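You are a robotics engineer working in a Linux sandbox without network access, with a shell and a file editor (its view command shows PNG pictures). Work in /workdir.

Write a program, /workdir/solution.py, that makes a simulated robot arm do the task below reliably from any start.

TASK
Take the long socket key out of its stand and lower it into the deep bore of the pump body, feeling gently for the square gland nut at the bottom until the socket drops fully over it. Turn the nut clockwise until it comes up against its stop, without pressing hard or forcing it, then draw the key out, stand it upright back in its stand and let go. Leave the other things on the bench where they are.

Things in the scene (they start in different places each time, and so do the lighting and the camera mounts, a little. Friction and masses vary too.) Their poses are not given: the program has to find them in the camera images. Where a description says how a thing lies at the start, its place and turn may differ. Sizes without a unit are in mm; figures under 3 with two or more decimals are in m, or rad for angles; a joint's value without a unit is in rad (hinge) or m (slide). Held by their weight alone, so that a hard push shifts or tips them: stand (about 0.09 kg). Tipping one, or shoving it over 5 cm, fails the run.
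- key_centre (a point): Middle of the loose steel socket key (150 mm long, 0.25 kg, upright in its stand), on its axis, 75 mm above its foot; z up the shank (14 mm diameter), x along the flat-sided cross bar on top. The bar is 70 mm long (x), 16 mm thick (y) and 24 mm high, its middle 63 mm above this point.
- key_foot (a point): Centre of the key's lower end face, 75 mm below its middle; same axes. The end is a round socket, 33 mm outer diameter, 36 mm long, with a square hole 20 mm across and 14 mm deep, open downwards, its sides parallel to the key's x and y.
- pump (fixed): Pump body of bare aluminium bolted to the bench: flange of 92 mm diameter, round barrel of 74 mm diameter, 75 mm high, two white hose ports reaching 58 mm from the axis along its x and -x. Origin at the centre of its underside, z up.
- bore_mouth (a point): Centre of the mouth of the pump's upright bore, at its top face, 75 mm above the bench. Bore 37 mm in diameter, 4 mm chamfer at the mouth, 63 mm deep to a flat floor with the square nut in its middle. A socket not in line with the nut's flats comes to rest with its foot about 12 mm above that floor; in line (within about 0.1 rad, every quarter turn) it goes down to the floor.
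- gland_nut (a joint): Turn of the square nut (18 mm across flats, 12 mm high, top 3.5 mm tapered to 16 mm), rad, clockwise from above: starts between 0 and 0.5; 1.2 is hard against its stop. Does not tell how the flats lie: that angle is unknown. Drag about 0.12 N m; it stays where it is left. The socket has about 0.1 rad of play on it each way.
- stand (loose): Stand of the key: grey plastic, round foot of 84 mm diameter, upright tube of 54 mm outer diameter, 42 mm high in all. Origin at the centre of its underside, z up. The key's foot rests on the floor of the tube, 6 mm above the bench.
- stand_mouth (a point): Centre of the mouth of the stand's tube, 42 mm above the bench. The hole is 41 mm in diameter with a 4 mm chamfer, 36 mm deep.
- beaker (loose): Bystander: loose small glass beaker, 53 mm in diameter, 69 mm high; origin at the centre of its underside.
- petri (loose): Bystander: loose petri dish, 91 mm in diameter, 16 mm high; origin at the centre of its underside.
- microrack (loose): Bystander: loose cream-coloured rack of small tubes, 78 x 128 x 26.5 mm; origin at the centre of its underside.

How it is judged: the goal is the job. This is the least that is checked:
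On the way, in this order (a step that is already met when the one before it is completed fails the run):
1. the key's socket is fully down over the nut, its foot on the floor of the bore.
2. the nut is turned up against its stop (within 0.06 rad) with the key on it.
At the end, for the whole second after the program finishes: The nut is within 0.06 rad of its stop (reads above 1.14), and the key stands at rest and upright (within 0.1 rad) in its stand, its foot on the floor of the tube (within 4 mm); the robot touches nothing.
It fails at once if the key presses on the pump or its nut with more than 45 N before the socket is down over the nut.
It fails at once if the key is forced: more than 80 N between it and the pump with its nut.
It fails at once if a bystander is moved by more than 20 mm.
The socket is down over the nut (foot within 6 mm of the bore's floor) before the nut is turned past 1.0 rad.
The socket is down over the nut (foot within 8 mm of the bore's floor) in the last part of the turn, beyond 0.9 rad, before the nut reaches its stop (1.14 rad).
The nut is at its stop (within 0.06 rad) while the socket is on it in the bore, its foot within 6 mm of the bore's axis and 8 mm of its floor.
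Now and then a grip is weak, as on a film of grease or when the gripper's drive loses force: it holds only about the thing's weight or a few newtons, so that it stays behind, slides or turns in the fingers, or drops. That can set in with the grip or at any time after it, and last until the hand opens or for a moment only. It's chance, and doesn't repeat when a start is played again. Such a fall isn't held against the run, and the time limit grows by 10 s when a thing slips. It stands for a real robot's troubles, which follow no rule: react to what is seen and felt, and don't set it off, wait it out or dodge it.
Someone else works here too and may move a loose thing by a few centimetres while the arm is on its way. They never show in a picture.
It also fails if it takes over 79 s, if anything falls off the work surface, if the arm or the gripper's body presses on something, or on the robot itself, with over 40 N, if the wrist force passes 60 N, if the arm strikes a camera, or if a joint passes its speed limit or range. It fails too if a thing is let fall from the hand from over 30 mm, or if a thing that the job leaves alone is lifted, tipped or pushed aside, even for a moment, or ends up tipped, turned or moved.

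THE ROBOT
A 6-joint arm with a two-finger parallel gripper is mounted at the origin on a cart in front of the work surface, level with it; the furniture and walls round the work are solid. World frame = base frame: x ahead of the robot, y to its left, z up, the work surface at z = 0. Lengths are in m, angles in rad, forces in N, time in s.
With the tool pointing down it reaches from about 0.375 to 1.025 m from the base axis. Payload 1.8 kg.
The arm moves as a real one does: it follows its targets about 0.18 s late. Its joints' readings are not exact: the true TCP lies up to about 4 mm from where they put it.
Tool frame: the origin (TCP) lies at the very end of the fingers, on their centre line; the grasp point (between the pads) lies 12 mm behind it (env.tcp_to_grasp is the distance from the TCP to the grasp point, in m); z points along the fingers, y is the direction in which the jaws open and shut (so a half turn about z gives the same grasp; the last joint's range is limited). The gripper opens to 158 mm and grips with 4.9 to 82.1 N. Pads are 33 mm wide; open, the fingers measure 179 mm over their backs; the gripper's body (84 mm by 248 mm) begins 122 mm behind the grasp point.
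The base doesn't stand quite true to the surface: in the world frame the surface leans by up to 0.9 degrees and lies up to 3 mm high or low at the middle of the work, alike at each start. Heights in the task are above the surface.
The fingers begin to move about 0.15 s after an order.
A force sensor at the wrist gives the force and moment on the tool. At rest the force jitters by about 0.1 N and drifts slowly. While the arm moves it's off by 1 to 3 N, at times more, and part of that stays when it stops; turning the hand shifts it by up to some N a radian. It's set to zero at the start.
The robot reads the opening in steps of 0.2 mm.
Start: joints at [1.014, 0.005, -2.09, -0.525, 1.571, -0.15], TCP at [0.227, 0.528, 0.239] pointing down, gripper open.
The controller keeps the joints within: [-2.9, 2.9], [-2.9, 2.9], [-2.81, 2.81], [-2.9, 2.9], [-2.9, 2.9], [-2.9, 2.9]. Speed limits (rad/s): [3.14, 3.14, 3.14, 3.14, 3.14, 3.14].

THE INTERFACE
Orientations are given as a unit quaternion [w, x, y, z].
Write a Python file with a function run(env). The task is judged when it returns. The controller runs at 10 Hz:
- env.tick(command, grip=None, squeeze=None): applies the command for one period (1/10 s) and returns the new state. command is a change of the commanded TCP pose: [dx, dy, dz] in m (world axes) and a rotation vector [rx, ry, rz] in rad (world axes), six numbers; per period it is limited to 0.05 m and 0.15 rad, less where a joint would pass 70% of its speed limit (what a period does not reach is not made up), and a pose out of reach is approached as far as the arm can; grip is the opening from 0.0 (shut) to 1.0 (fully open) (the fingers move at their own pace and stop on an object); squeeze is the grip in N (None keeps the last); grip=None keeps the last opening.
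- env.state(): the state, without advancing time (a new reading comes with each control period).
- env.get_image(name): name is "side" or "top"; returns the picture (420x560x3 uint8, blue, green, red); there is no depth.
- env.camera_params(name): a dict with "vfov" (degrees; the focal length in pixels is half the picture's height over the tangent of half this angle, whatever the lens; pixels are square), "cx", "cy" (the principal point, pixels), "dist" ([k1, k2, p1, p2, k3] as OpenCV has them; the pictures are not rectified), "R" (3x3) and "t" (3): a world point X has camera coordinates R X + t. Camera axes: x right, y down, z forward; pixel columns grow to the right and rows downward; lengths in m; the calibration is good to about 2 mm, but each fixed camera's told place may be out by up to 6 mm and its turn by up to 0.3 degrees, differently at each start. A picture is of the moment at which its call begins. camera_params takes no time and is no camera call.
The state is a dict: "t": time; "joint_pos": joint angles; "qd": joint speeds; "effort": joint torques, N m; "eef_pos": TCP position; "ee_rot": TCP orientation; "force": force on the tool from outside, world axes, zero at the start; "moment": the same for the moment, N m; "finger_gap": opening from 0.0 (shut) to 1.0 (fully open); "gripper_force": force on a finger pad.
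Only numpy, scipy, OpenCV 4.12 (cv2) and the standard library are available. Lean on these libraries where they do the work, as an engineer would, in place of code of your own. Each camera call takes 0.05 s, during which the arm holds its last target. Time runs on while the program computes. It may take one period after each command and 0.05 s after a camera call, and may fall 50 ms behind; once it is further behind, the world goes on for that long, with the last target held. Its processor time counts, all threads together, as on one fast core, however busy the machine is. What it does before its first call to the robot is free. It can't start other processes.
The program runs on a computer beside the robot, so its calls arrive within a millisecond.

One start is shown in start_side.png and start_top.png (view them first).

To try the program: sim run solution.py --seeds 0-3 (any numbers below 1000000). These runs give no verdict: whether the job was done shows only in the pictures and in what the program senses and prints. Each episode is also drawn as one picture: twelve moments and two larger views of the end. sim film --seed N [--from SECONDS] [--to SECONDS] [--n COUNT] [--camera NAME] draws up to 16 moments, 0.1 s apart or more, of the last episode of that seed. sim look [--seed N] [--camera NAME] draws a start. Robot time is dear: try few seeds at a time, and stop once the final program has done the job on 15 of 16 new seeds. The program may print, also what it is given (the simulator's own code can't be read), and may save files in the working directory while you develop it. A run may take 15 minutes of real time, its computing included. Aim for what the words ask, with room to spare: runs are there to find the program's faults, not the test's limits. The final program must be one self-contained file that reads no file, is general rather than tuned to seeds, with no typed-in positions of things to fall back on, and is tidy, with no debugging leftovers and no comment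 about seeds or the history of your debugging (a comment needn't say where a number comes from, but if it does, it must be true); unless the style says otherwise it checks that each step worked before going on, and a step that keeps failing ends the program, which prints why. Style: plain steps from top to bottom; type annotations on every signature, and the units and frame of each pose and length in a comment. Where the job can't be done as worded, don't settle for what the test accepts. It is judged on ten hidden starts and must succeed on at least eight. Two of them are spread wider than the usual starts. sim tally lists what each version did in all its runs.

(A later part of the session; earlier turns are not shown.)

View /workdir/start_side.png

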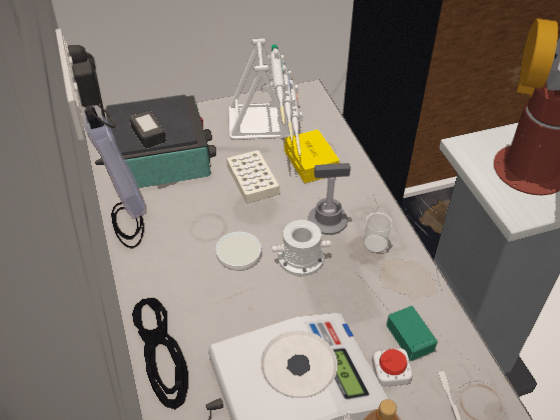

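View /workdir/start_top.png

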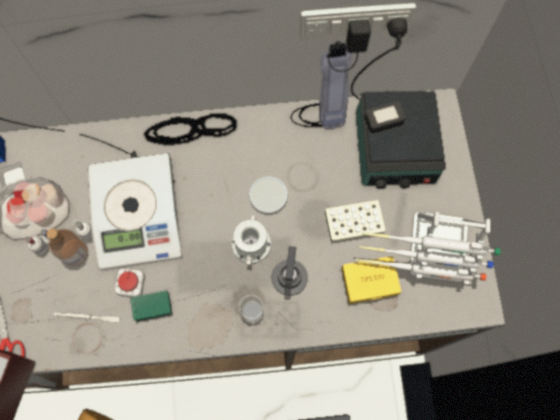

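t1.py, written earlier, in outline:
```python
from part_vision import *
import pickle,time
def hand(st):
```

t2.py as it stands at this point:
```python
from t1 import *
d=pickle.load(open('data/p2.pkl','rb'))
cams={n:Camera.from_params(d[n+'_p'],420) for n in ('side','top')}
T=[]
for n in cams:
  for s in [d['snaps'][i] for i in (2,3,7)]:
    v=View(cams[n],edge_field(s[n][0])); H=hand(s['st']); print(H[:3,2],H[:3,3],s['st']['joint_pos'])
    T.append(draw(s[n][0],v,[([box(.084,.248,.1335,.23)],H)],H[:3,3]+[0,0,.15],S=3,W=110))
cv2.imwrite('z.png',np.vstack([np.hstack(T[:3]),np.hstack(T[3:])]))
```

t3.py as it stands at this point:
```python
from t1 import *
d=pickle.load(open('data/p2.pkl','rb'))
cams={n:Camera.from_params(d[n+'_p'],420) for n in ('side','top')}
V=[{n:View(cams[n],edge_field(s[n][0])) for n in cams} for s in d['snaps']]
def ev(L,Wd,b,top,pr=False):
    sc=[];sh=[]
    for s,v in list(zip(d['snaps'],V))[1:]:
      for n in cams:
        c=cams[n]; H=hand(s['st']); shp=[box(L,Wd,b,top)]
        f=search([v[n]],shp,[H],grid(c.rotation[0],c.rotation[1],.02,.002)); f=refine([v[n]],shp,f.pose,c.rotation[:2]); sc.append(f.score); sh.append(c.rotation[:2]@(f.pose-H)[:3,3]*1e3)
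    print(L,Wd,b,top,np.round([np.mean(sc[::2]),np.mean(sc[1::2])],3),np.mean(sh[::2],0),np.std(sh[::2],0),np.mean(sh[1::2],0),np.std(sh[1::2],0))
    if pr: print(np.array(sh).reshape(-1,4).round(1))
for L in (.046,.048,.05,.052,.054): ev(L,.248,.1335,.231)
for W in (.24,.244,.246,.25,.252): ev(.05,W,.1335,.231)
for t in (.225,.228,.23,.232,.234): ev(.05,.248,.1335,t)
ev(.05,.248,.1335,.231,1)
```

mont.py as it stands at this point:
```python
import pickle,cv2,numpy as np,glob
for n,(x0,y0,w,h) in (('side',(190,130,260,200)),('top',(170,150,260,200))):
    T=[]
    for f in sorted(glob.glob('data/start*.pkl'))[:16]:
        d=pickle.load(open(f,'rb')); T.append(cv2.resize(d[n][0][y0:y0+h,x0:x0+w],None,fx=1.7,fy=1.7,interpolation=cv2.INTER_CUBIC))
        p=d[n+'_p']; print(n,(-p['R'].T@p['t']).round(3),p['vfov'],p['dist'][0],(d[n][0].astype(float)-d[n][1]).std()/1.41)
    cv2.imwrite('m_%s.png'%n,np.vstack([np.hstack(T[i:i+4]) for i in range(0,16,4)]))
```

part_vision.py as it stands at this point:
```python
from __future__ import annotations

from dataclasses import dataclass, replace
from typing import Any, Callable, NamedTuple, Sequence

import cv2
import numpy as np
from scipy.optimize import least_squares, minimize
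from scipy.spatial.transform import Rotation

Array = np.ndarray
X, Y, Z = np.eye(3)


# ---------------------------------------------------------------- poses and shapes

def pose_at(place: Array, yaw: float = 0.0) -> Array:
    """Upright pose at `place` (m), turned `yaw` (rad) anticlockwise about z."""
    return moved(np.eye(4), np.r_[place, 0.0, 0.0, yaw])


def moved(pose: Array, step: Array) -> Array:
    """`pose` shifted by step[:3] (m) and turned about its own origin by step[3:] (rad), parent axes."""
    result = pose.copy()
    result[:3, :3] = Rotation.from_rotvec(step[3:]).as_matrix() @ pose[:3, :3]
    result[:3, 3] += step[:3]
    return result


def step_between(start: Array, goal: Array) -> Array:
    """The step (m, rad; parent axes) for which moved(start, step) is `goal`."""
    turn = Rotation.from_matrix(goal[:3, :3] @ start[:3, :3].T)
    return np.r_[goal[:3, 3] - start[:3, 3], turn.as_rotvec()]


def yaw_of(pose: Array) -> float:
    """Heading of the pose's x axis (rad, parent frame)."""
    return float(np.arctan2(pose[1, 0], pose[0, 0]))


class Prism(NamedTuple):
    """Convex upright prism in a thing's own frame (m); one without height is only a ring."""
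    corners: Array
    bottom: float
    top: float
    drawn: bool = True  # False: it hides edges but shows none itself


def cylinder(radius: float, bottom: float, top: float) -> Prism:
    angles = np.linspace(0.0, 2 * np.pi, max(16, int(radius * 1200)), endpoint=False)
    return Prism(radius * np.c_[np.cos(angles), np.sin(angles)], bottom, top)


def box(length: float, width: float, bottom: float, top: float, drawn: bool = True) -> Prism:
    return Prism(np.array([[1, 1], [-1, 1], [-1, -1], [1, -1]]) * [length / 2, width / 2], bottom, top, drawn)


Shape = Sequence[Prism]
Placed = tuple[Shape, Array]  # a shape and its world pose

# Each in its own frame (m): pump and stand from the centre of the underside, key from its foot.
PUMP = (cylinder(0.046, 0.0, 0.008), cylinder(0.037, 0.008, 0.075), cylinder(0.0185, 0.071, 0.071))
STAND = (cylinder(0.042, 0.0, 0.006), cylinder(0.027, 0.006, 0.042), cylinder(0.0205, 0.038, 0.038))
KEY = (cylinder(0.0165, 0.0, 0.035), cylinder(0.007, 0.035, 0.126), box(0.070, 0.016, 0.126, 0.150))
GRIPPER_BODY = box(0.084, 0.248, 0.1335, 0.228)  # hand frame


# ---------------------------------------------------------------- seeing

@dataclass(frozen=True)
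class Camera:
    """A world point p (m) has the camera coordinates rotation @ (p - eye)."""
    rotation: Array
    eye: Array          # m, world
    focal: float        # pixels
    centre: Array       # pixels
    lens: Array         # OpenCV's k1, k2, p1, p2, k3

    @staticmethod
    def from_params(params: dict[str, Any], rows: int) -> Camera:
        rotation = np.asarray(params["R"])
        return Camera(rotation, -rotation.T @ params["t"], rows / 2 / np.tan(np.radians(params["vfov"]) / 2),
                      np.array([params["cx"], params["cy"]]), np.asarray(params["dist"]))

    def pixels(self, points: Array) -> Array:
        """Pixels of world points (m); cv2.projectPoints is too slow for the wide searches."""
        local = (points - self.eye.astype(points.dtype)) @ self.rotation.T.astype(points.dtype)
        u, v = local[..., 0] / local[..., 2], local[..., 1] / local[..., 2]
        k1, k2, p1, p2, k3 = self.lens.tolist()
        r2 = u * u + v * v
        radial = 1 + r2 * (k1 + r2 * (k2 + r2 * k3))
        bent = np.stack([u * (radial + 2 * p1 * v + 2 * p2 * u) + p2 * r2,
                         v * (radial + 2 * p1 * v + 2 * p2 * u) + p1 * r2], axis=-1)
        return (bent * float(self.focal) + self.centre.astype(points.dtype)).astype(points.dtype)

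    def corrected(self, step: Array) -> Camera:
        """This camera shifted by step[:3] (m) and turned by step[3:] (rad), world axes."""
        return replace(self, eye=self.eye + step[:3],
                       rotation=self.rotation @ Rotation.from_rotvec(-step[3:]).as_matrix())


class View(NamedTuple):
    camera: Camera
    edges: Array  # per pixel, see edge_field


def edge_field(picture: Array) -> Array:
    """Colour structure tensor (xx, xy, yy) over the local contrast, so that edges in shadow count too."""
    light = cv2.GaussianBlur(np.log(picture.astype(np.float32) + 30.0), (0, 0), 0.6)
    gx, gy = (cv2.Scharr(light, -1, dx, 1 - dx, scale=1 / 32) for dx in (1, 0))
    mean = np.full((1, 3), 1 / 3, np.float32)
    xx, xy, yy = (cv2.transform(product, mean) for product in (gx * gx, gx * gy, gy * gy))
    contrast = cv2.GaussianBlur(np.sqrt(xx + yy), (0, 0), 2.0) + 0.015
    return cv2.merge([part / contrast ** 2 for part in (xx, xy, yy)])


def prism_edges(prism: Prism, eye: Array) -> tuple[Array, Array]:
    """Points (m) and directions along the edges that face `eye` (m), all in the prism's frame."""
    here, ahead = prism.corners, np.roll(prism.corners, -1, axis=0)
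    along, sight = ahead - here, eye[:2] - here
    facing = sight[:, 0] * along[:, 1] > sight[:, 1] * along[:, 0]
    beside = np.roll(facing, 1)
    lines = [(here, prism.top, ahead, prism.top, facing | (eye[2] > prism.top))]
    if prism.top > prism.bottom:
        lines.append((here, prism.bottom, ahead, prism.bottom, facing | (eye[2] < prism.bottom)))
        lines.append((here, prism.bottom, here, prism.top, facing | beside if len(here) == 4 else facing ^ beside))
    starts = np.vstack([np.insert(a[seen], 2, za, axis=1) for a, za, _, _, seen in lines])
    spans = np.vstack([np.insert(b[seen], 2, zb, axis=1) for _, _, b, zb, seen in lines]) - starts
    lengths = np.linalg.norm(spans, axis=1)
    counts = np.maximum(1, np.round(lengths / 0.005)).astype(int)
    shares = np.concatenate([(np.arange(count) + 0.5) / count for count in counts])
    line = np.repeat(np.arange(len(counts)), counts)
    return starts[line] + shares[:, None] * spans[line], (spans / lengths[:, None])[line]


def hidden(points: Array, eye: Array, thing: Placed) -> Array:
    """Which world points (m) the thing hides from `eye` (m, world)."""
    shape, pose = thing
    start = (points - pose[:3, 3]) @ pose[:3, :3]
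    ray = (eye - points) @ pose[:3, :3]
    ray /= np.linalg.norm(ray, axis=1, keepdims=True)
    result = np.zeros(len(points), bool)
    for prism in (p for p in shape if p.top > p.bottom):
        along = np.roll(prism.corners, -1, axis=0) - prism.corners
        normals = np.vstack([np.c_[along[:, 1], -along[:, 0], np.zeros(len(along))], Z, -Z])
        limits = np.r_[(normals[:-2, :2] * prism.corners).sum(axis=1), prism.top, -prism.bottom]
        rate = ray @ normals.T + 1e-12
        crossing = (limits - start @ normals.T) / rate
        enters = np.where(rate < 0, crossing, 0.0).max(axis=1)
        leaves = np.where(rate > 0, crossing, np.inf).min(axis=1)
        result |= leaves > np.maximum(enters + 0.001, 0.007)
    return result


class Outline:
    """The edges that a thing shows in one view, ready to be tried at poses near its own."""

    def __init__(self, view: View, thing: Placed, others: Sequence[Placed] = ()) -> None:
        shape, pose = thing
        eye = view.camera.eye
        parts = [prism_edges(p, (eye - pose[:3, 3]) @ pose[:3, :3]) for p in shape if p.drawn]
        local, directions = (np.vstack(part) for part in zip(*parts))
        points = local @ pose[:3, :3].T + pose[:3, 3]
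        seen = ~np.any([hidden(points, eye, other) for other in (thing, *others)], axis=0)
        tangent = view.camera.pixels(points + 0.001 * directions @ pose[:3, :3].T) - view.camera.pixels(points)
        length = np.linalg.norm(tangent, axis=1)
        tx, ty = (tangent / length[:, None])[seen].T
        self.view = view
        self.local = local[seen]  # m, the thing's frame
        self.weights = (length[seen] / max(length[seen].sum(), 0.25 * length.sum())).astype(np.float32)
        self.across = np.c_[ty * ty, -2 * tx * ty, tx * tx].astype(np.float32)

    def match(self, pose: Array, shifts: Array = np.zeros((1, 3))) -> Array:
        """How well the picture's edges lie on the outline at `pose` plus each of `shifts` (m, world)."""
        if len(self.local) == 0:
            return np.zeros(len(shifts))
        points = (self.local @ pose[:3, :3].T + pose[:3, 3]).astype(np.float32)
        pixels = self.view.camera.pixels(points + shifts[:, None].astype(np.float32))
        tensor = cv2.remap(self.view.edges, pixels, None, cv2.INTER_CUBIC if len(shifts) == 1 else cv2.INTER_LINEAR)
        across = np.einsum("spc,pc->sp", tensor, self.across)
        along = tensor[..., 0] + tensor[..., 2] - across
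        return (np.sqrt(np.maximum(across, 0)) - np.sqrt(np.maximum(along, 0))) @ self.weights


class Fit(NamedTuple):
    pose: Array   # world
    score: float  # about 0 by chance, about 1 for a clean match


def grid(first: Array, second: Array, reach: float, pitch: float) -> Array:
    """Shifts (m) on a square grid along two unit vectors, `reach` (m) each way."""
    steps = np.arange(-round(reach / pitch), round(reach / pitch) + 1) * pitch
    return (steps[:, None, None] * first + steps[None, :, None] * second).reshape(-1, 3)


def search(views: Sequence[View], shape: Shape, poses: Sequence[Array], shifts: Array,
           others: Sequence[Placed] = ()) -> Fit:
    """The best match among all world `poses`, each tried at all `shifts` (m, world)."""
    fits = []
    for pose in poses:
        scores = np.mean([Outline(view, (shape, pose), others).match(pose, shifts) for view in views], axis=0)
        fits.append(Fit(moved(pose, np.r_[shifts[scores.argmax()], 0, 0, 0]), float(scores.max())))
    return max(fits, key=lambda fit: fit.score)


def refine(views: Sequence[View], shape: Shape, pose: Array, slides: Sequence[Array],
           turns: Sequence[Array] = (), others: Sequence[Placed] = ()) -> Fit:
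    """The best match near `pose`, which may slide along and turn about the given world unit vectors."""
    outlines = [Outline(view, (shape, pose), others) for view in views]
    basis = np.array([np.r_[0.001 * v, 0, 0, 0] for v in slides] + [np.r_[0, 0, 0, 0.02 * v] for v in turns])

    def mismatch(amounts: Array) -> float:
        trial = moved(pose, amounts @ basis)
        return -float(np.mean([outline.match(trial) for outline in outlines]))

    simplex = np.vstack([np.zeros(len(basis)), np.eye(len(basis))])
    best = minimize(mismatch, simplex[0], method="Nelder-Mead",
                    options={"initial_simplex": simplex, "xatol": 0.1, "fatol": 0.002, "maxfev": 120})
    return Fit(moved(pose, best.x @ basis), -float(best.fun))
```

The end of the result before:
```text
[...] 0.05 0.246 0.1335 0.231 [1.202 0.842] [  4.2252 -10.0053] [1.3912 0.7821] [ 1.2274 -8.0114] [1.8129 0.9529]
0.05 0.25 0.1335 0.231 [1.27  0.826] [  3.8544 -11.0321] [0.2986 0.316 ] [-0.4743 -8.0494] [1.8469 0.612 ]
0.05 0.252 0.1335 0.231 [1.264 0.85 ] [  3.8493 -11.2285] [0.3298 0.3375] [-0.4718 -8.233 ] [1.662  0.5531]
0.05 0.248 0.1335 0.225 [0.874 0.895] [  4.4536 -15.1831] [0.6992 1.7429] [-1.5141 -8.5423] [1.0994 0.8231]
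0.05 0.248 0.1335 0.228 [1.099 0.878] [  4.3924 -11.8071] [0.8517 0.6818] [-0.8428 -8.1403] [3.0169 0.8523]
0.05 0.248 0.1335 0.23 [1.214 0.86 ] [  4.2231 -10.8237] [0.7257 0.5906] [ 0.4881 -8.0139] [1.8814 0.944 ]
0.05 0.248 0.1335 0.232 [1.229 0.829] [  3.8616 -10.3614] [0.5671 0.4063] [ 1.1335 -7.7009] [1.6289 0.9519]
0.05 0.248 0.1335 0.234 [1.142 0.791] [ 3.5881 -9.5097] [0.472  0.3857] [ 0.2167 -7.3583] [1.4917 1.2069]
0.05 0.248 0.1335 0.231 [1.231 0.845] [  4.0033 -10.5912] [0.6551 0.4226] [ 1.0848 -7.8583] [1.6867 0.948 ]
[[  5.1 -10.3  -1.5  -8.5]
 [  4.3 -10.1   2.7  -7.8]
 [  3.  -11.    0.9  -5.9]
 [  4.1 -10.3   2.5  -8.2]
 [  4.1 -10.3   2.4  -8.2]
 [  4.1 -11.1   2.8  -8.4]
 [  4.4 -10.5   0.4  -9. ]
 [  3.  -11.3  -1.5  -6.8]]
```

```bash
cd /workdir; cat > t3.py <<'E'
from t1 import *
d=pickle.load(open('data/p2.pkl','rb'))
cams={n:Camera.from_params(d[n+'_p'],420) for n in ('side','top')}
V=[{n:View(cams[n],edge_field(s[n][0])) for n in cams} for s in d['snaps']]
def ev(n,shp,tag,pr=False):
    sc=[];sh=[]
    for s,v in list(zip(d['snaps'],V))[1:]:
        c=cams[n]; H=hand(s['st'])
        f=search([v[n]],shp,[H],grid(c.rotation[0],c.rotation[1],.02,.001)); f=refine([v[n]],shp,f.pose,c.rotation[:2]); sc.append(f.score); sh.append(c.rotation[:2]@(f.pose-H)[:3,3]*1e3)
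    print(n,tag,np.round(np.mean(sc),3),np.mean(sh,0).round(1),np.std(sh,0).round(1))
    if pr: print(np.array(sh).T.round(1))
for n in cams:
  for L in (.042,.044,.046,.048,.05): ev(n,[box(L,.24,.231,.231)],L)
  for W in (.232,.236,.238,.242,.244): ev(n,[box(.046,W,.231,.231)],W)
for n in cams:
  ev(n,[box(.046,.24,.231,.231),box(.051,.251,.1335,.231)],'both',1)
  ev(n,[box(.046,.24,.231,.231)],'plate',1)
  ev(n,[box(.051,.251,.1335,.231)],'box',1)
E
python3 t3.py
```

```text
side 0.042 0.918 [  1.4 -10. ] [1.5 0.6]
side 0.044 0.965 [  2.2 -10.4] [1.  0.4]
side 0.046 1.096 [  3.5 -10.7] [0.5 0.5]
side 0.048 1.25 [  3.8 -11. ] [0.3 0.5]
side 0.05 1.276 [  4. -11.] [0.2 0.4]
side 0.232 1.007 [ 3.6 -9.6] [2.  0.7]
side 0.236 1.087 [  3.5 -10.6] [0.7 0.2]
side 0.238 1.11 [  3.6 -10.7] [0.5 0.4]
side 0.242 1.062 [  3.1 -11.6] [1.7 0.8]
side 0.244 1.077 [  2.1 -12.2] [1.6 0.9]
top 0.042 0.549 [-0.8 -6.4] [2.3 2.6]
top 0.044 0.654 [-1.  -8.5] [1.7 0.7]
top 0.046 0.804 [-0.7 -8.1] [1.8 0.6]
top 0.048 0.892 [-0.6 -7.8] [1.8 0.6]
top 0.05 0.857 [-0.2 -7.6] [2.3 0.7]
top 0.232 0.708 [-3.  -7.3] [2.3 2.3]
top 0.236 0.721 [-2.1 -8.4] [2.4 1.7]
top 0.238 0.764 [-0.7 -8.2] [1.9 0.8]
top 0.242 0.813 [-0.7 -8.1] [1.8 0.6]
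top 0.244 0.771 [ 0.1 -8.2] [2.3 0.5]
side both 1.196 [  3.9 -11.1] [0.3 0.3]
[[  4.5   3.8   3.8   3.8   3.9   3.5   3.9   4.1]
 [-11.2 -11.3 -10.9 -10.6 -10.6 -11.6 -11.2 -11.2]]
side plate 1.096 [  3.5 -10.7] [0.5 0.5]
[[  4.2   2.8   3.2   3.6   3.4   3.1   3.6   4.3]
 [-11.6 -10.9 -10.5 -10.1 -10.1 -10.9 -11.2 -10.6]]
side box 1.265 [  4.  -11.3] [0.3 0.3]
[[  4.6   3.9   4.1   3.8   3.9   3.7   4.    4. ]
 [-11.2 -11.5 -11.5 -10.8 -10.9 -11.8 -11.2 -11.6]]
top both 0.786 [-0.6 -8.3] [1.7 0.5]
[[-4.5  0.4  1.   0.4  0.5  0.4 -1.9 -1.3]
 [-8.2 -7.8 -9.1 -7.8 -7.9 -7.9 -8.7 -9.1]]
top plate 0.804 [-0.7 -8.1] [1.8 0.6]
[[-4.7  0.3  0.5  0.2  0.8  0.4 -1.6 -1.9]
 [-7.9 -7.8 -9.1 -7.3 -7.4 -8.2 -8.5 -9. ]]
top box 0.795 [-0.4 -8.6] [1.9 0.6]
[[-4.2  0.4  2.8  0.3  0.4  0.3 -2.  -0.8]
 [-8.5 -8.  -9.2 -8.2 -8.3 -7.6 -9.6 -9.1]]
```

```bash
cd /workdir; cat > t2.py <<'E'
from t1 import *
d=pickle.load(open('data/p2.pkl','rb'))
c=Camera.from_params(d['side_p'],420)
T=[]
for dz in (.012,.016):
  for s in [d['snaps'][i] for i in (1,2,3)]:
    v=View(c,edge_field(s['side'][0])); H=hand(s['st']); g=s['st']['finger_gap']*.158
    shp=[box(.051,.251,.1335+dz,.231+dz)]
    f=search([v],shp,[H],grid(c.rotation[0],c.rotation[1],.02,.001)); f=refine([v],shp,f.pose,c.rotation[:2]); print(c.rotation[:2]@(f.pose-H)[:3,3]*1e3)
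    fing=[Prism(box(.033,.008,0,.04).corners+[0,k*(g/2+.004)],0,.04) for k in (1,-1)]
    T.append(draw(s['side'][0],v,[(fing,f.pose)],H[:3,3]+[0,0,.02],S=9,W=36))
cv2.imwrite('z.png',np.vstack([np.hstack(T[:3]),np.hstack(T[3:])]))
E
python3 t2.py
```

View /workdir/z.png

```text
[ 2.0964 -2.4801]
[ 2.5732 -1.6235]
[ 4.1094 -1.4688]
[1.2892 0.44  ]
[2.1618 1.3082]
[4.748  1.9381]
```

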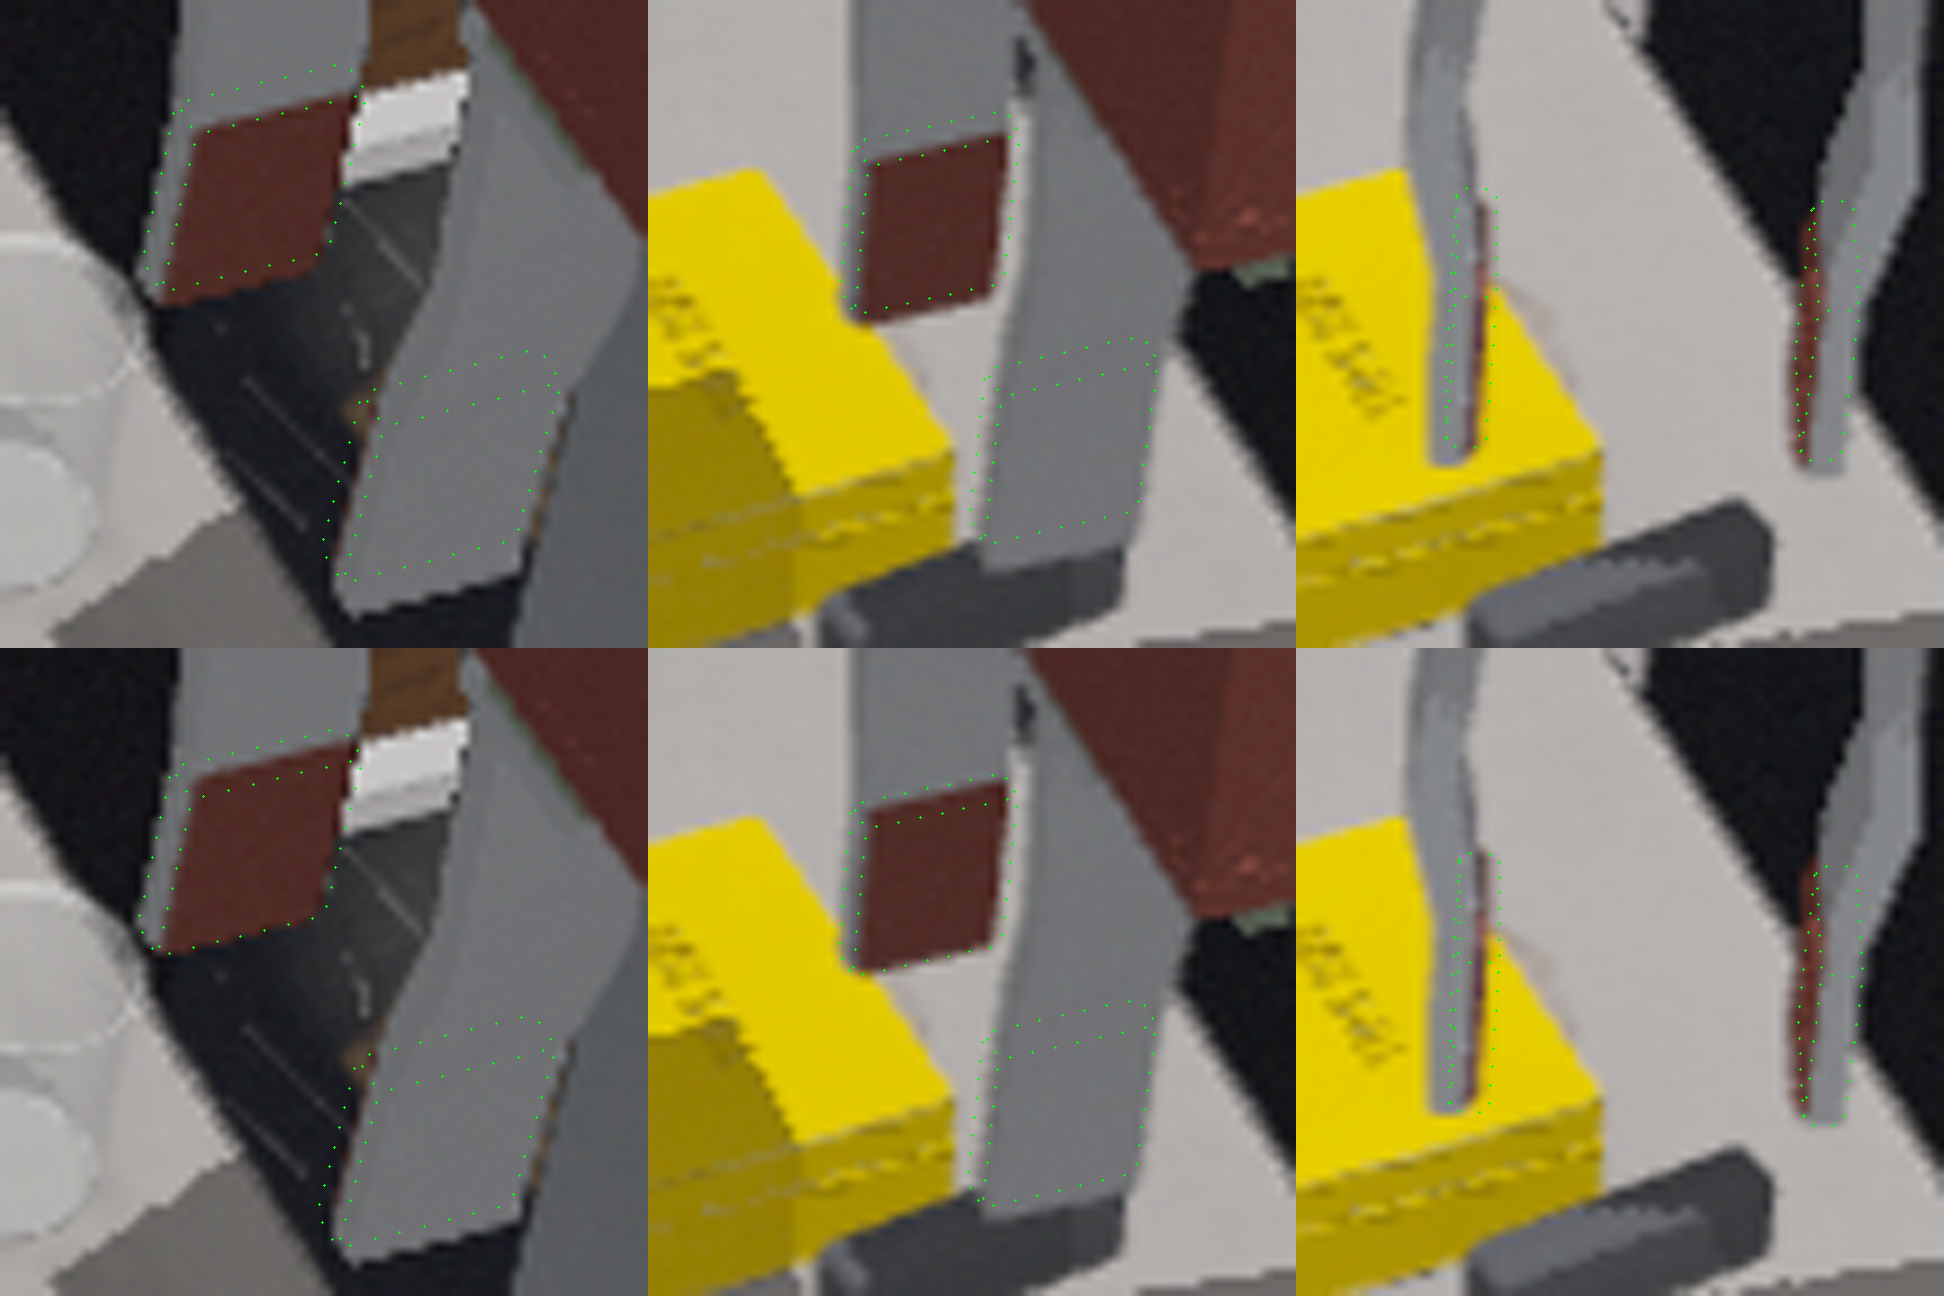

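```bash
cd /workdir; cat > part_find.py <<'E'


WORK_MIDDLE = np.array([0.62, 0.0, 0.0])  # m, world: middle of the area that is searched
WORK_REACH = 0.32                         # m each way from it


def candidates(views: Sequence[View], shape: Shape, count: int) -> list[Array]:
    """The likeliest world poses of a round thing standing on the bench, allowing for cameras that disagree."""
    shifts = grid(X, Y, WORK_REACH, 0.004)
    side = round(len(shifts) ** 0.5)
    middle = pose_at(WORK_MIDDLE)
    scores = sum(cv2.dilate(Outline(view, (shape, middle)).match(middle, shifts).reshape(side, side), np.ones((5, 5)))
                 for view in views)
    scores = cv2.blur(scores, (3, 3)).ravel()
    poses = []
    for _ in range(count):
        best = shifts[scores.argmax()]
        poses.append(pose_at(WORK_MIDDLE + best))
        scores[np.linalg.norm(shifts - best, axis=1) < 0.03] = -np.inf
    return poses


def fit_flat(views: Sequence[View], shape: Shape, pose: Array, reach: float, others: Sequence[Placed] = ()) -> Fit:
    """A thing within `reach` (m) of the world `pose`, at the same height and turn."""
    rough = search(views, shape, [pose], grid(X, Y, reach, 0.002), others)
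    return refine(views, shape, rough.pose, [X, Y], others=others)


def fit_upright_key(views: Sequence[View], foot: Array, reach: float, others: Sequence[Placed]) -> Fit:
    """The key standing at any turn with its foot within `reach` (m) of `foot` (m, world)."""
    poses = [pose_at(foot, yaw) for yaw in np.linspace(-np.pi / 2, np.pi / 2, 18, endpoint=False)]
    rough = search(views, KEY, poses, grid(X, Y, reach, 0.002), others)
    return refine(views, KEY, rough.pose, [X, Y], [Z], others)
E
cat > t4.py <<'E'
from t1 import *
exec(open('part_find.py').read())
import glob
T=[]
for f in sorted(glob.glob('data/start*.pkl')):
    d=pickle.load(open(f,'rb')); t=time.process_time()
    cams=[Camera.from_params(d[n+'_p'],420) for n in ('side','top')]
    V=[View(c,edge_field(np.mean(d[n][:2],0))) for c,n in zip(cams,('side','top'))]
    P=[[fit_flat([v],PUMP,p,.014) for v in V] for p in candidates(V,PUMP,3)]
    t1=time.process_time()
    S=[[fit_flat([v],STAND,p,.014) for v in V] for p in candidates(V,STAND,5)]
    t2=time.process_time()
    K=[[fit_upright_key([v],s.pose[:3,3]+[0,0,.006],.004,[(STAND,s.pose)]) for v,s in zip(V,ss)] for ss in S]
    fm=lambda A:' | '.join(' '.join('%.2f'%a.score for a in aa) for aa in A)
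    print(f[-6:-4],'P',fm(P),'  S',fm(S),'  K',fm(K),'%.2f %.2f %.2f'%(t1-t,t2-t1,time.process_time()-t2))
    i=np.argmax([sum(a.score for a in s+k) for s,k in zip(S,K)])
    print('   ',i,[(k.pose[:3,3]-s.pose[:3,3])[:2].round(4) for k,s in zip(K[i],S[i])],[round(yaw_of(k.pose),3) for k in K[i]], ((P[0][0].pose-P[0][1].pose)-(S[i][0].pose-S[i][1].pose))[:2,3])
    if f[-6:-4] in ('02','06','10'):
      for j,n in enumerate(('side','top')):
        T.append(draw(d[n][0],V[j],[(PUMP,P[0][j].pose),(STAND,S[i][j].pose),(KEY,K[i][j].pose)],(P[0][j].pose+S[i][j].pose)[:3,3]/2+[0,0,.05],S=5,W=66))
cv2.imwrite('z.png',np.vstack([np.hstack(T[::2]),np.hstack(T[1::2])]))
E
OMP_NUM_THREADS=1 python3 t4.py
```

View /workdir/z.png

```text
00 P 0.81 0.68 | 0.35 0.60 | 0.28 0.45   S 0.84 0.63 | 0.39 0.46 | 0.37 0.41 | 0.33 0.56 | 0.12 0.58   K 0.96 0.92 | 0.00 0.12 | 0.36 0.17 | 0.20 0.23 | 0.06 0.18 2.39 1.35 1.03
    0 [array([-0.    , -0.0028]), array([ 0.0011, -0.0025])] [0.179, 0.153] [-0.0026 -0.0038]
01 P 0.87 0.71 | 0.39 0.56 | 0.33 0.31   S 0.73 0.72 | 0.39 0.46 | 0.40 0.40 | 0.27 0.54 | 0.26 0.42   K 0.96 0.73 | 0.11 0.12 | 0.42 0.09 | 0.14 0.16 | 0.19 0.17 2.21 1.45 1.23
    0 [array([-0.0007, -0.0039]), array([ 0.0017, -0.0034])] [-0.199, -0.229] [-0.0031 -0.0021]
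02 P 0.66 0.67 | 0.30 0.55 | 0.25 0.46   S 0.67 0.58 | 0.40 0.46 | 0.37 0.40 | 0.28 0.50 | 0.33 0.34   K 0.80 0.64 | 0.08 0.12 | 0.36 0.20 | 0.14 0.20 | 0.19 0.18 2.25 1.48 1.43
    0 [array([ 0.0004, -0.0005]), array([0.002 , 0.0006])] [-0.333, -0.423] [-0.0026  0.001 ]
03 P 0.96 0.73 | 0.36 0.57 | 0.27 0.49   S 0.79 0.61 | 0.40 0.47 | 0.37 0.42 | 0.35 0.47 | 0.24 0.54   K 0.95 0.74 | 0.13 0.11 | 0.41 0.16 | 0.11 0.24 | 0.11 0.10 2.04 1.38 1.28
    0 [array([ 0.0002, -0.0006]), array([ 0.0019, -0.0019])] [-0.305, -0.254] [-0.002  -0.0008]
04 P 0.93 0.74 | 0.35 0.47 | 0.34 0.40   S 0.85 0.80 | 0.39 0.41 | 0.33 0.46 | 0.38 0.38 | 0.28 0.36   K 1.04 0.65 | 0.47 0.25 | 0.27 0.20 | 0.11 0.05 | 0.18 0.18 1.90 1.24 1.21
    0 [array([-0.0004, -0.0028]), array([0.0005, 0.0006])] [-0.249, -0.3] [0.0017 0.0017]
05 P 0.95 0.74 | 0.42 0.43 | 0.25 0.45   S 0.78 0.61 | 0.43 0.38 | 0.38 0.47 | 0.42 0.44 | 0.24 0.51   K 1.19 0.69 | 0.43 0.06 | 0.16 0.25 | 0.45 0.21 | 0.13 0.13 2.11 1.25 1.29
    0 [array([-0.0009, -0.0044]), array([ 0.0022, -0.    ])] [-0.329, -0.407] [-0.0032 -0.0033]
06 P 0.80 0.64 | 0.35 0.42 | 0.33 0.35   S 0.80 0.62 | 0.39 0.41 | 0.39 0.43 | 0.36 0.48 | 0.36 0.35   K 0.97 0.73 | 0.21 0.16 | 0.05 0.06 | 0.15 0.20 | 0.28 0.10 1.92 1.12 1.01
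    0 [array([-0.0005, -0.0012]), array([ 0.0017, -0.0004])] [-0.532, -0.521] [-0.001   0.0039]
07 P 1.06 0.63 | 0.38 0.43 | 0.35 0.45   S 0.86 0.70 | 0.42 0.43 | 0.40 0.44 | 0.34 0.47 | 0.32 0.35   K 1.02 0.72 | 0.13 0.10 | 0.19 0.20 | 0.24 0.21 | 0.13 0.18 2.29 1.44 1.08
    0 [array([ 0.    , -0.0013]), array([ 0.0004, -0.0023])] [-0.012, -0.043] [-0.0019  0.0015]
08 P 0.84 0.72 | 0.35 0.41 | 0.26 0.39   S 0.70 0.52 | 0.39 0.46 | 0.36 0.36 | 0.27 0.47 | 0.32 0.37   K 1.12 0.73 | 0.41 0.19 | 0.21 0.06 | 0.26 0.19 | 0.11 0.01 1.69 1.15 1.16
    0 [array([ 0.0001, -0.002 ]), array([ 0.0025, -0.0016])] [-0.351, -0.383] [-0.0013  0.0009]
09 P 0.82 0.63 | 0.37 0.49 | 0.32 0.42   S 0.82 0.70 | 0.40 0.40 | 0.39 0.43 | 0.31 0.50 | 0.36 0.37   K 1.03 0.82 | 0.41 0.09 | 0.00 0.06 | 0.11 0.19 | 0.37 0.27 2.17 1.94 1.17
    0 [array([ 0.0006, -0.0007]), array([ 0.0022, -0.0023])] [-0.165, -0.181] [-0.0033 -0.0035]
10 P 0.74 0.65 | 0.35 0.54 | 0.22 0.39   S 0.65 0.49 | 0.36 0.48 | 0.38 0.41 | 0.29 0.49 | 0.26 0.36   K 0.81 0.51 | 0.12 0.11 | 0.34 0.11 | 0.18 0.20 | 0.05 0.11 1.77 1.29 1.18
    0 [array([-0.0002, -0.0011]), array([ 0.0047, -0.0047])] [0.329, 0.364] [0.0012 0.0036]
11 P 0.66 0.74 | 0.33 0.56 | 0.27 0.38   S 0.61 0.63 | 0.41 0.48 | 0.25 0.46 | 0.31 0.40 | 0.24 0.34   K 0.74 0.73 | 0.03 0.13 | 0.28 0.08 | 0.31 0.25 | 0.06 0.12 2.22 2.08 1.41
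    0 [array([ 0.001 , -0.0007]), array([ 0.0003, -0.0018])] [-0.069, -0.122] [0.0021 0.0037]
12 P 1.03 0.74 | 0.41 0.48 | 0.31 0.48   S 0.90 0.76 | 0.42 0.49 | 0.41 0.43 | 0.41 0.47 | 0.29 0.48   K 1.16 0.74 | 0.32 0.10 | 0.40 0.09 | 0.22 0.28 | 0.23 0.23 1.92 1.27 0.99
    0 [array([-0.0015, -0.0036]), array([ 0.0012, -0.0019])] [-0.568, -0.586] [-0.0041 -0.0022]
13 P 0.96 0.74 | 0.40 0.55 | 0.25 0.49   S 0.81 0.66 | 0.39 0.40 | 0.41 0.44 | 0.19 0.53 | 0.29 0.35   K 1.02 0.67 | 0.40 0.11 | 0.02 0.10 | 0.29 0.19 | 0.08 0.12 1.91 1.32 1.11
    0 [array([-0.0007, -0.0038]), array([ 0.0006, -0.0023])] [-0.657, -0.715] [-0.0031 -0.0028]
14 P 0.83 0.82 | 0.26 0.57 | 0.30 0.40   S 0.76 0.66 | 0.44 0.46 | 0.31 0.53 | 0.37 0.42 | 0.34 0.48   K 0.83 0.70 | 0.54 0.13 | 0.12 0.17 | 0.36 0.21 | 0.15 0.21 2.06 1.33 1.13
    0 [array([-0.0015, -0.0033]), array([ 0.0031, -0.0022])] [0.306, 0.329] [-0.0032 -0.0033]
15 P 0.89 0.70 | 0.42 0.43 | 0.30 0.46   S 0.82 0.71 | 0.43 0.45 | 0.40 0.42 | 0.32 0.53 | 0.34 0.35   K 1.10 0.70 | 0.45 0.13 | 0.03 0.06 | 0.11 0.17 | 0.15 0.16 2.01 1.37 1.22
    0 [array([-0.0005, -0.0034]), array([ 0.0025, -0.003 ])] [-0.022, 0.0] [-0.0025 -0.0009]
```

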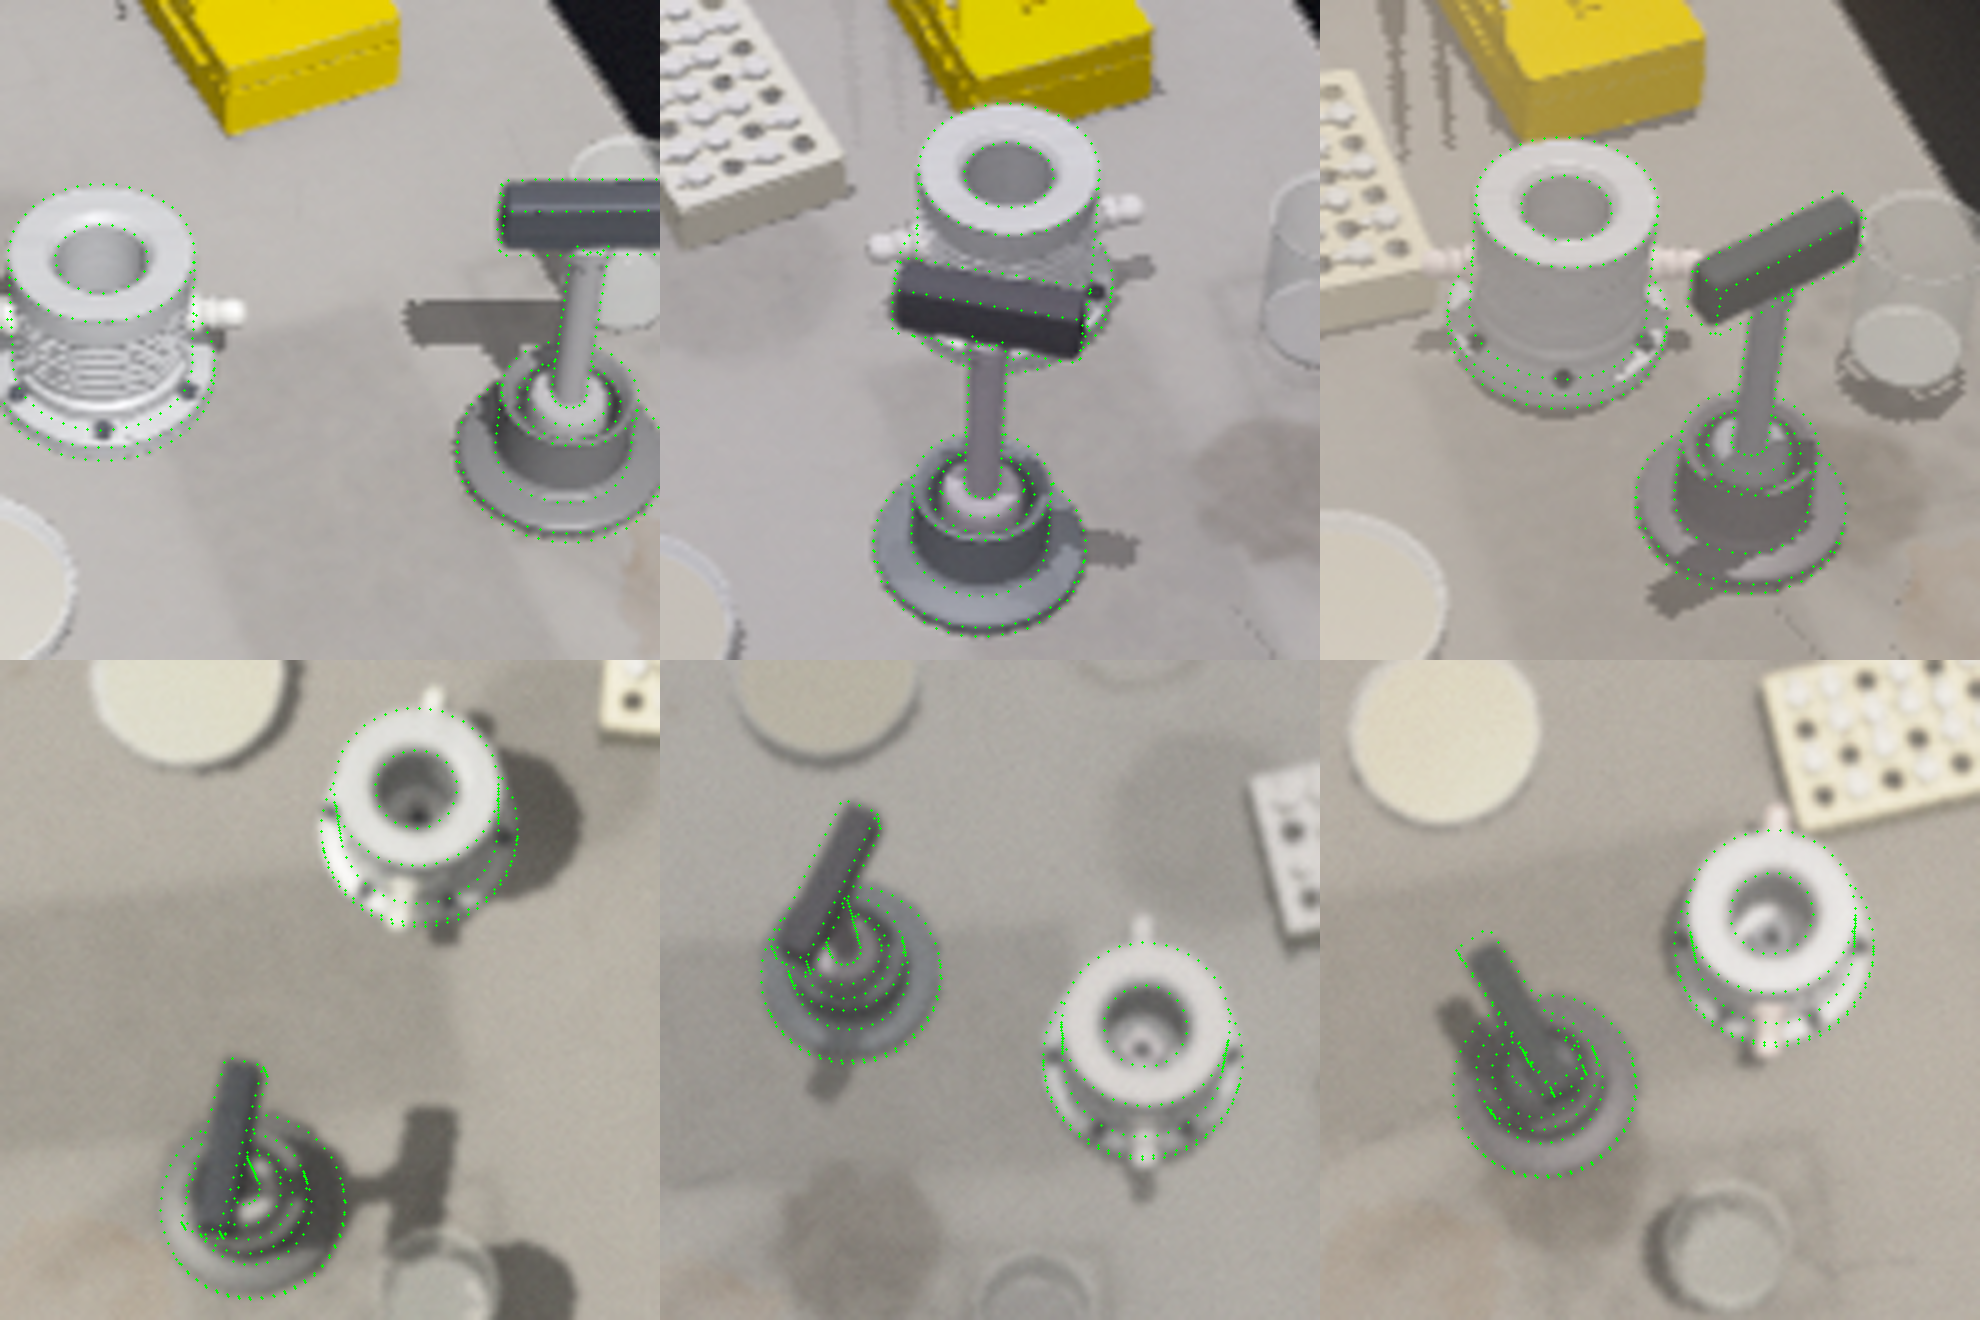

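```bash
cd /workdir; python3 - <<'E'
s=open('part_vision.py').read()
a=s.index('    def pixels(self'); b=s.index('    def corrected')
s=s[:a]+'''    def pixels(self, points: Array) -> Array:
        """Pixels (n x 2) of world points (m, n x 3)."""
        return np.stack(self.project(*(self.rotation @ (points - self.eye).T)), axis=-1)

    def project(self, x: Array, y: Array, z: Array) -> tuple[Array, Array]:
        """Columns and rows of camera coordinates (m); cv2.projectPoints is too slow for the wide searches."""
        k1, k2, p1, p2, k3 = self.lens
        u, v = x / z, y / z
        r2 = u * u + v * v
        scale = self.focal * (1 + r2 * (k1 + r2 * (k2 + r2 * k3)) + 2 * p1 * v + 2 * p2 * u)
        return u * scale + self.focal * p2 * r2 + self.centre[0], v * scale + self.focal * p1 * r2 + self.centre[1]

'''+s[b:]
s=s.replace('''    centre: Array       # pixels
    lens: Array         # OpenCV's k1, k2, p1, p2, k3''','''    centre: list[float]  # pixels
    lens: list[float]    # OpenCV's k1, k2, p1, p2, k3''').replace('''    eye: Array          # m, world
    focal: float        # pixels''','''    eye: Array           # m, world
    focal: float         # pixels''')
s=s.replace('''        return Camera(rotation, -rotation.T @ params["t"], rows / 2 / np.tan(np.radians(params["vfov"]) / 2),
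                      np.array([params["cx"], params["cy"]]), np.asarray(params["dist"]))''','''        focal = float(rows / 2 / np.tan(np.radians(params["vfov"]) / 2))
        return Camera(rotation, -rotation.T @ params["t"], focal,
                      [float(params["cx"]), float(params["cy"])], [float(k) for k in params["dist"]])''')
a=s.index('    def __init__(self, view: View'); b=s.index('class Fit')
s=s[:a]+'''    def __init__(self, view: View, thing: Placed, others: Sequence[Placed] = (), stride: int = 1) -> None:
        shape, pose = thing
        eye = view.camera.eye
        parts = [prism_edges(p, (eye - pose[:3, 3]) @ pose[:3, :3]) for p in shape if p.drawn]
        local, directions = (np.vstack(part)[::stride] for part in zip(*parts))
        points = local @ pose[:3, :3].T + pose[:3, 3]
        seen = ~np.any([hidden(points, eye, other) for other in (thing, *others)], axis=0)
        tangent = view.camera.pixels(points + 0.001 * directions @ pose[:3, :3].T) - view.camera.pixels(points)
        length = np.linalg.norm(tangent, axis=1)
        tx, ty = (tangent / length[:, None])[seen].T.astype(np.float32)
        self.view = view
        self.local = local[seen]  # m, the thing's frame
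        self.weights = (length[seen] / max(length[seen].sum(), 0.25 * length.sum())).astype(np.float32)
        self.across = (ty * ty, -2 * tx * ty, tx * tx)

    def match(self, pose: Array, shifts: Array = np.zeros((1, 3))) -> Array:
        """How well the picture's edges lie on the outline at `pose` plus each of `shifts` (m, world)."""
        if len(self.local) == 0:
            return np.zeros(len(shifts))
        camera = self.view.camera
        points = (camera.rotation @ (self.local @ pose[:3, :3].T + pose[:3, 3] - camera.eye).T).astype(np.float32)
        blend = cv2.INTER_CUBIC if len(shifts) == 1 else cv2.INTER_LINEAR
        scores = []
        for batch in np.array_split((camera.rotation @ shifts.T).astype(np.float32), 1 + len(shifts) // 300, axis=1):
            columns, rows = camera.project(*(points[:, None, :] + batch[:, :, None]))
            xx, xy, yy = cv2.split(cv2.remap(self.view.edges, columns, rows, blend))
            across = xx * self.across[0] + xy * self.across[1] + yy * self.across[2]
            scores.append((np.sqrt(np.abs(across)) - np.sqrt(np.abs(xx + yy - across))) @ self.weights)
        return np.concatenate(scores)


'''+s[b:]
open('part_vision.py','w').write(s)
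s=open('part_find.py').read()
s=s.replace("Outline(view, (shape, middle)).match(middle, shifts).reshape(side, side), np.ones((5, 5)))\n                 for view in views)","Outline(view, (shape, middle), stride=3).match(middle, shifts).reshape(side, side),\n                            np.ones((5, 5))) for view in views)")
open('part_find.py','w').write(s)
E
cat > t5.py <<'E'
from t1 import *
exec(open('part_find.py').read())
import glob
D=[]
for f in sorted(glob.glob('data/start*.pkl')):
    d=pickle.load(open(f,'rb')); t=time.process_time()
    cams=[Camera.from_params(d[n+'_p'],420) for n in ('side','top')]
    V=[View(c,edge_field(np.mean(d[n][:2],0))) for c,n in zip(cams,('side','top'))]; t0=time.process_time()
    p=candidates(V,PUMP,1)[0]; s=candidates(V,STAND,1)[0]; t1=time.process_time()
    P=[fit_flat([v],PUMP,p,.014) for v in V]; S=[fit_flat([v],STAND,s,.014) for v in V]; t2=time.process_time()
    K=[fit_upright_key([v],s.pose[:3,3]+[0,0,.006],.004,[(STAND,s.pose)]) for v,s in zip(V,S)]
    print([round(a.score,2) for a in P+S+K],np.diff([t,t0,t1,t2,time.process_time()]))
    D.append((V,P,S,K))
def ev(tag,shape,i):
    r=[[refine([v],shape,f.pose,[X,Y],[Z] if i==3 else [],[(KEY,k.pose)] if i==2 else [(STAND,s.pose)] if i==3 else []) for v,f,s,k in zip(d[0],d[i],d[2],d[3])] for d in D]
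    print(tag,np.mean([[a.score for a in x] for x in r],0),np.mean([[(a.pose-b.pose)[:2,3]*1e3 for a,b in zip(x,d[i])] for x,d in zip(r,D)],0).round(1).ravel())
c=cylinder
for h in (.004,.005,.006,.008,.01): ev('flange%g'%h,(c(.046,0,h),c(.037,h,.075),c(.0185,.071,.071)),1)
for r in (.036,.0365): ev('barrel%g'%r,(c(.046,0,.006),c(r,.006,.075),c(.0185,.071,.071)),1)
ev('top only',(c(.037,.075,.075),c(.0185,.071,.071)),1)
for r,z in ((.0195,.072),(.0205,.073),(.0225,.075)): ev('bore%g'%r,(c(.046,0,.006),c(.037,.006,.075),c(r,z,z)),1)
for h in (.003,.004,.005,.006,.008): ev('foot%g'%h,(c(.042,0,h),c(.027,h,.042),c(.0205,.038,.038)),2)
for r,z in ((.0225,.04),(.0245,.042)): ev('hole%g'%r,(c(.042,0,.005),c(.027,.005,.042),c(r,z,z)),2)
for h in (.03,.033,.036): ev('sock%g'%h,(c(.0165,0,h),c(.007,h,.126),box(.07,.016,.126,.15)),3)
for e in (.0005,.001): ev('bar%g'%e,(c(.0165,0,.035),c(.007,.035,.126),box(.07-2*e,.016-2*e,.126+e,.15-e)),3)
E
OMP_NUM_THREADS=1 python3 t5.py
```

```text
[0.81, 0.68, 0.84, 0.63, 0.95, 0.92] [0.0608 0.2184 0.0595 0.1942]
[0.86, 0.7, 0.72, 0.71, 0.95, 0.73] [0.0351 0.2377 0.0759 0.2548]
[0.65, 0.67, 0.67, 0.57, 0.8, 0.63] [0.035  0.2081 0.0613 0.1659]
[0.95, 0.71, 0.79, 0.6, 0.95, 0.74] [0.0285 0.2108 0.0713 0.1902]
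[0.92, 0.73, 0.86, 0.8, 1.04, 0.64] [0.0278 0.2213 0.0687 0.1741]
[0.94, 0.73, 0.77, 0.61, 1.18, 0.68] [0.0362 0.2546 0.0715 0.233 ]
[0.8, 0.63, 0.8, 0.62, 0.96, 0.73] [0.0402 0.2872 0.0887 0.2463]
[1.05, 0.63, 0.85, 0.7, 1.01, 0.71] [0.0369 0.2845 0.0872 0.2207]
[0.84, 0.71, 0.7, 0.52, 1.11, 0.73] [0.0495 0.3    0.1014 0.255 ]
[0.81, 0.62, 0.82, 0.7, 1.02, 0.82] [0.043  0.3034 0.1038 0.2589]
[0.73, 0.65, 0.64, 0.49, 0.81, 0.55] [0.0659 0.2695 0.0693 0.1664]
[0.66, 0.74, 0.61, 0.63, 0.73, 0.72] [0.0303 0.2761 0.0894 0.2709]
[1.03, 0.74, 0.89, 0.76, 1.15, 0.74] [0.0649 0.301  0.1018 0.2667]
[0.95, 0.75, 0.81, 0.66, 1.01, 0.67] [0.042  0.2797 0.0836 0.2553]
[0.82, 0.81, 0.74, 0.65, 0.82, 0.7] [0.0606 0.2902 0.0931 0.2169]
[0.88, 0.7, 0.82, 0.71, 1.09, 0.7] [0.0289 0.2789 0.0919 0.2709]
flange0.004 [0.7859 0.6937] [0.1 0.1 0.1 0. ]
flange0.005 [0.8009 0.6956] [ 0.  -0.2  0.1  0. ]
flange0.006 [0.8226 0.6972] [-0.  -0.2  0.1 -0. ]
flange0.008 [0.8567 0.6999] [ 0.  0. -0.  0.]
flange0.01 [0.868  0.7003] [ 0.1  0.3 -0.1  0. ]
barrel0.036 [0.8386 0.7064] [ 0.  -0.2 -0.2 -0. ]
barrel0.0365 [0.8384 0.7075] [ 0.  -0.2 -0.1  0.1]
top only [1.4537 1.0555] [ 0.1  0.1 -0.4 -0.4]
bore0.0195 [0.8123 0.7142] [ 0.1 -0.1 -0.1 -0. ]
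bore0.0205 [0.7813 0.7211] [ 0.1 -0.1 -0.1 -0. ]
bore0.0225 [0.7504 0.7025] [-0.1 -0.3  0.  -0.1]
foot0.003 [0.8645 0.7363] [ 0.1  0.2  0.4 -0.1]
foot0.004 [0.852  0.7393] [ 0.2  0.5  0.2 -0.1]
foot0.005 [0.8261 0.7408] [ 0.   0.3  0.2 -0.1]
foot0.006 [0.8189 0.7404] [-0.  -0.   0.  -0.1]
foot0.008 [0.8677 0.7398] [-0.4 -0.9 -0.3 -0.1]
hole0.0225 [0.8397 0.7454] [ 0.2  0.6  0.1 -0.3]
hole0.0245 [0.8409 0.7614] [ 0.1  0.5 -0.3 -0.3]
sock0.03 [1.0392 0.6968] [-0.  -0.2  0.6  0. ]
sock0.033 [0.9879 0.7042] [-0.1 -0.2  0.3  0. ]
sock0.036 [0.9706 0.7122] [ 0.   0.  -0.1  0. ]
bar0.0005 [1.048  0.7147] [ 0.  -0.2  0.2 -0.1]
bar0.001 [1.0809 0.7099] [-0.  -0.2  0.3  0.1]
```

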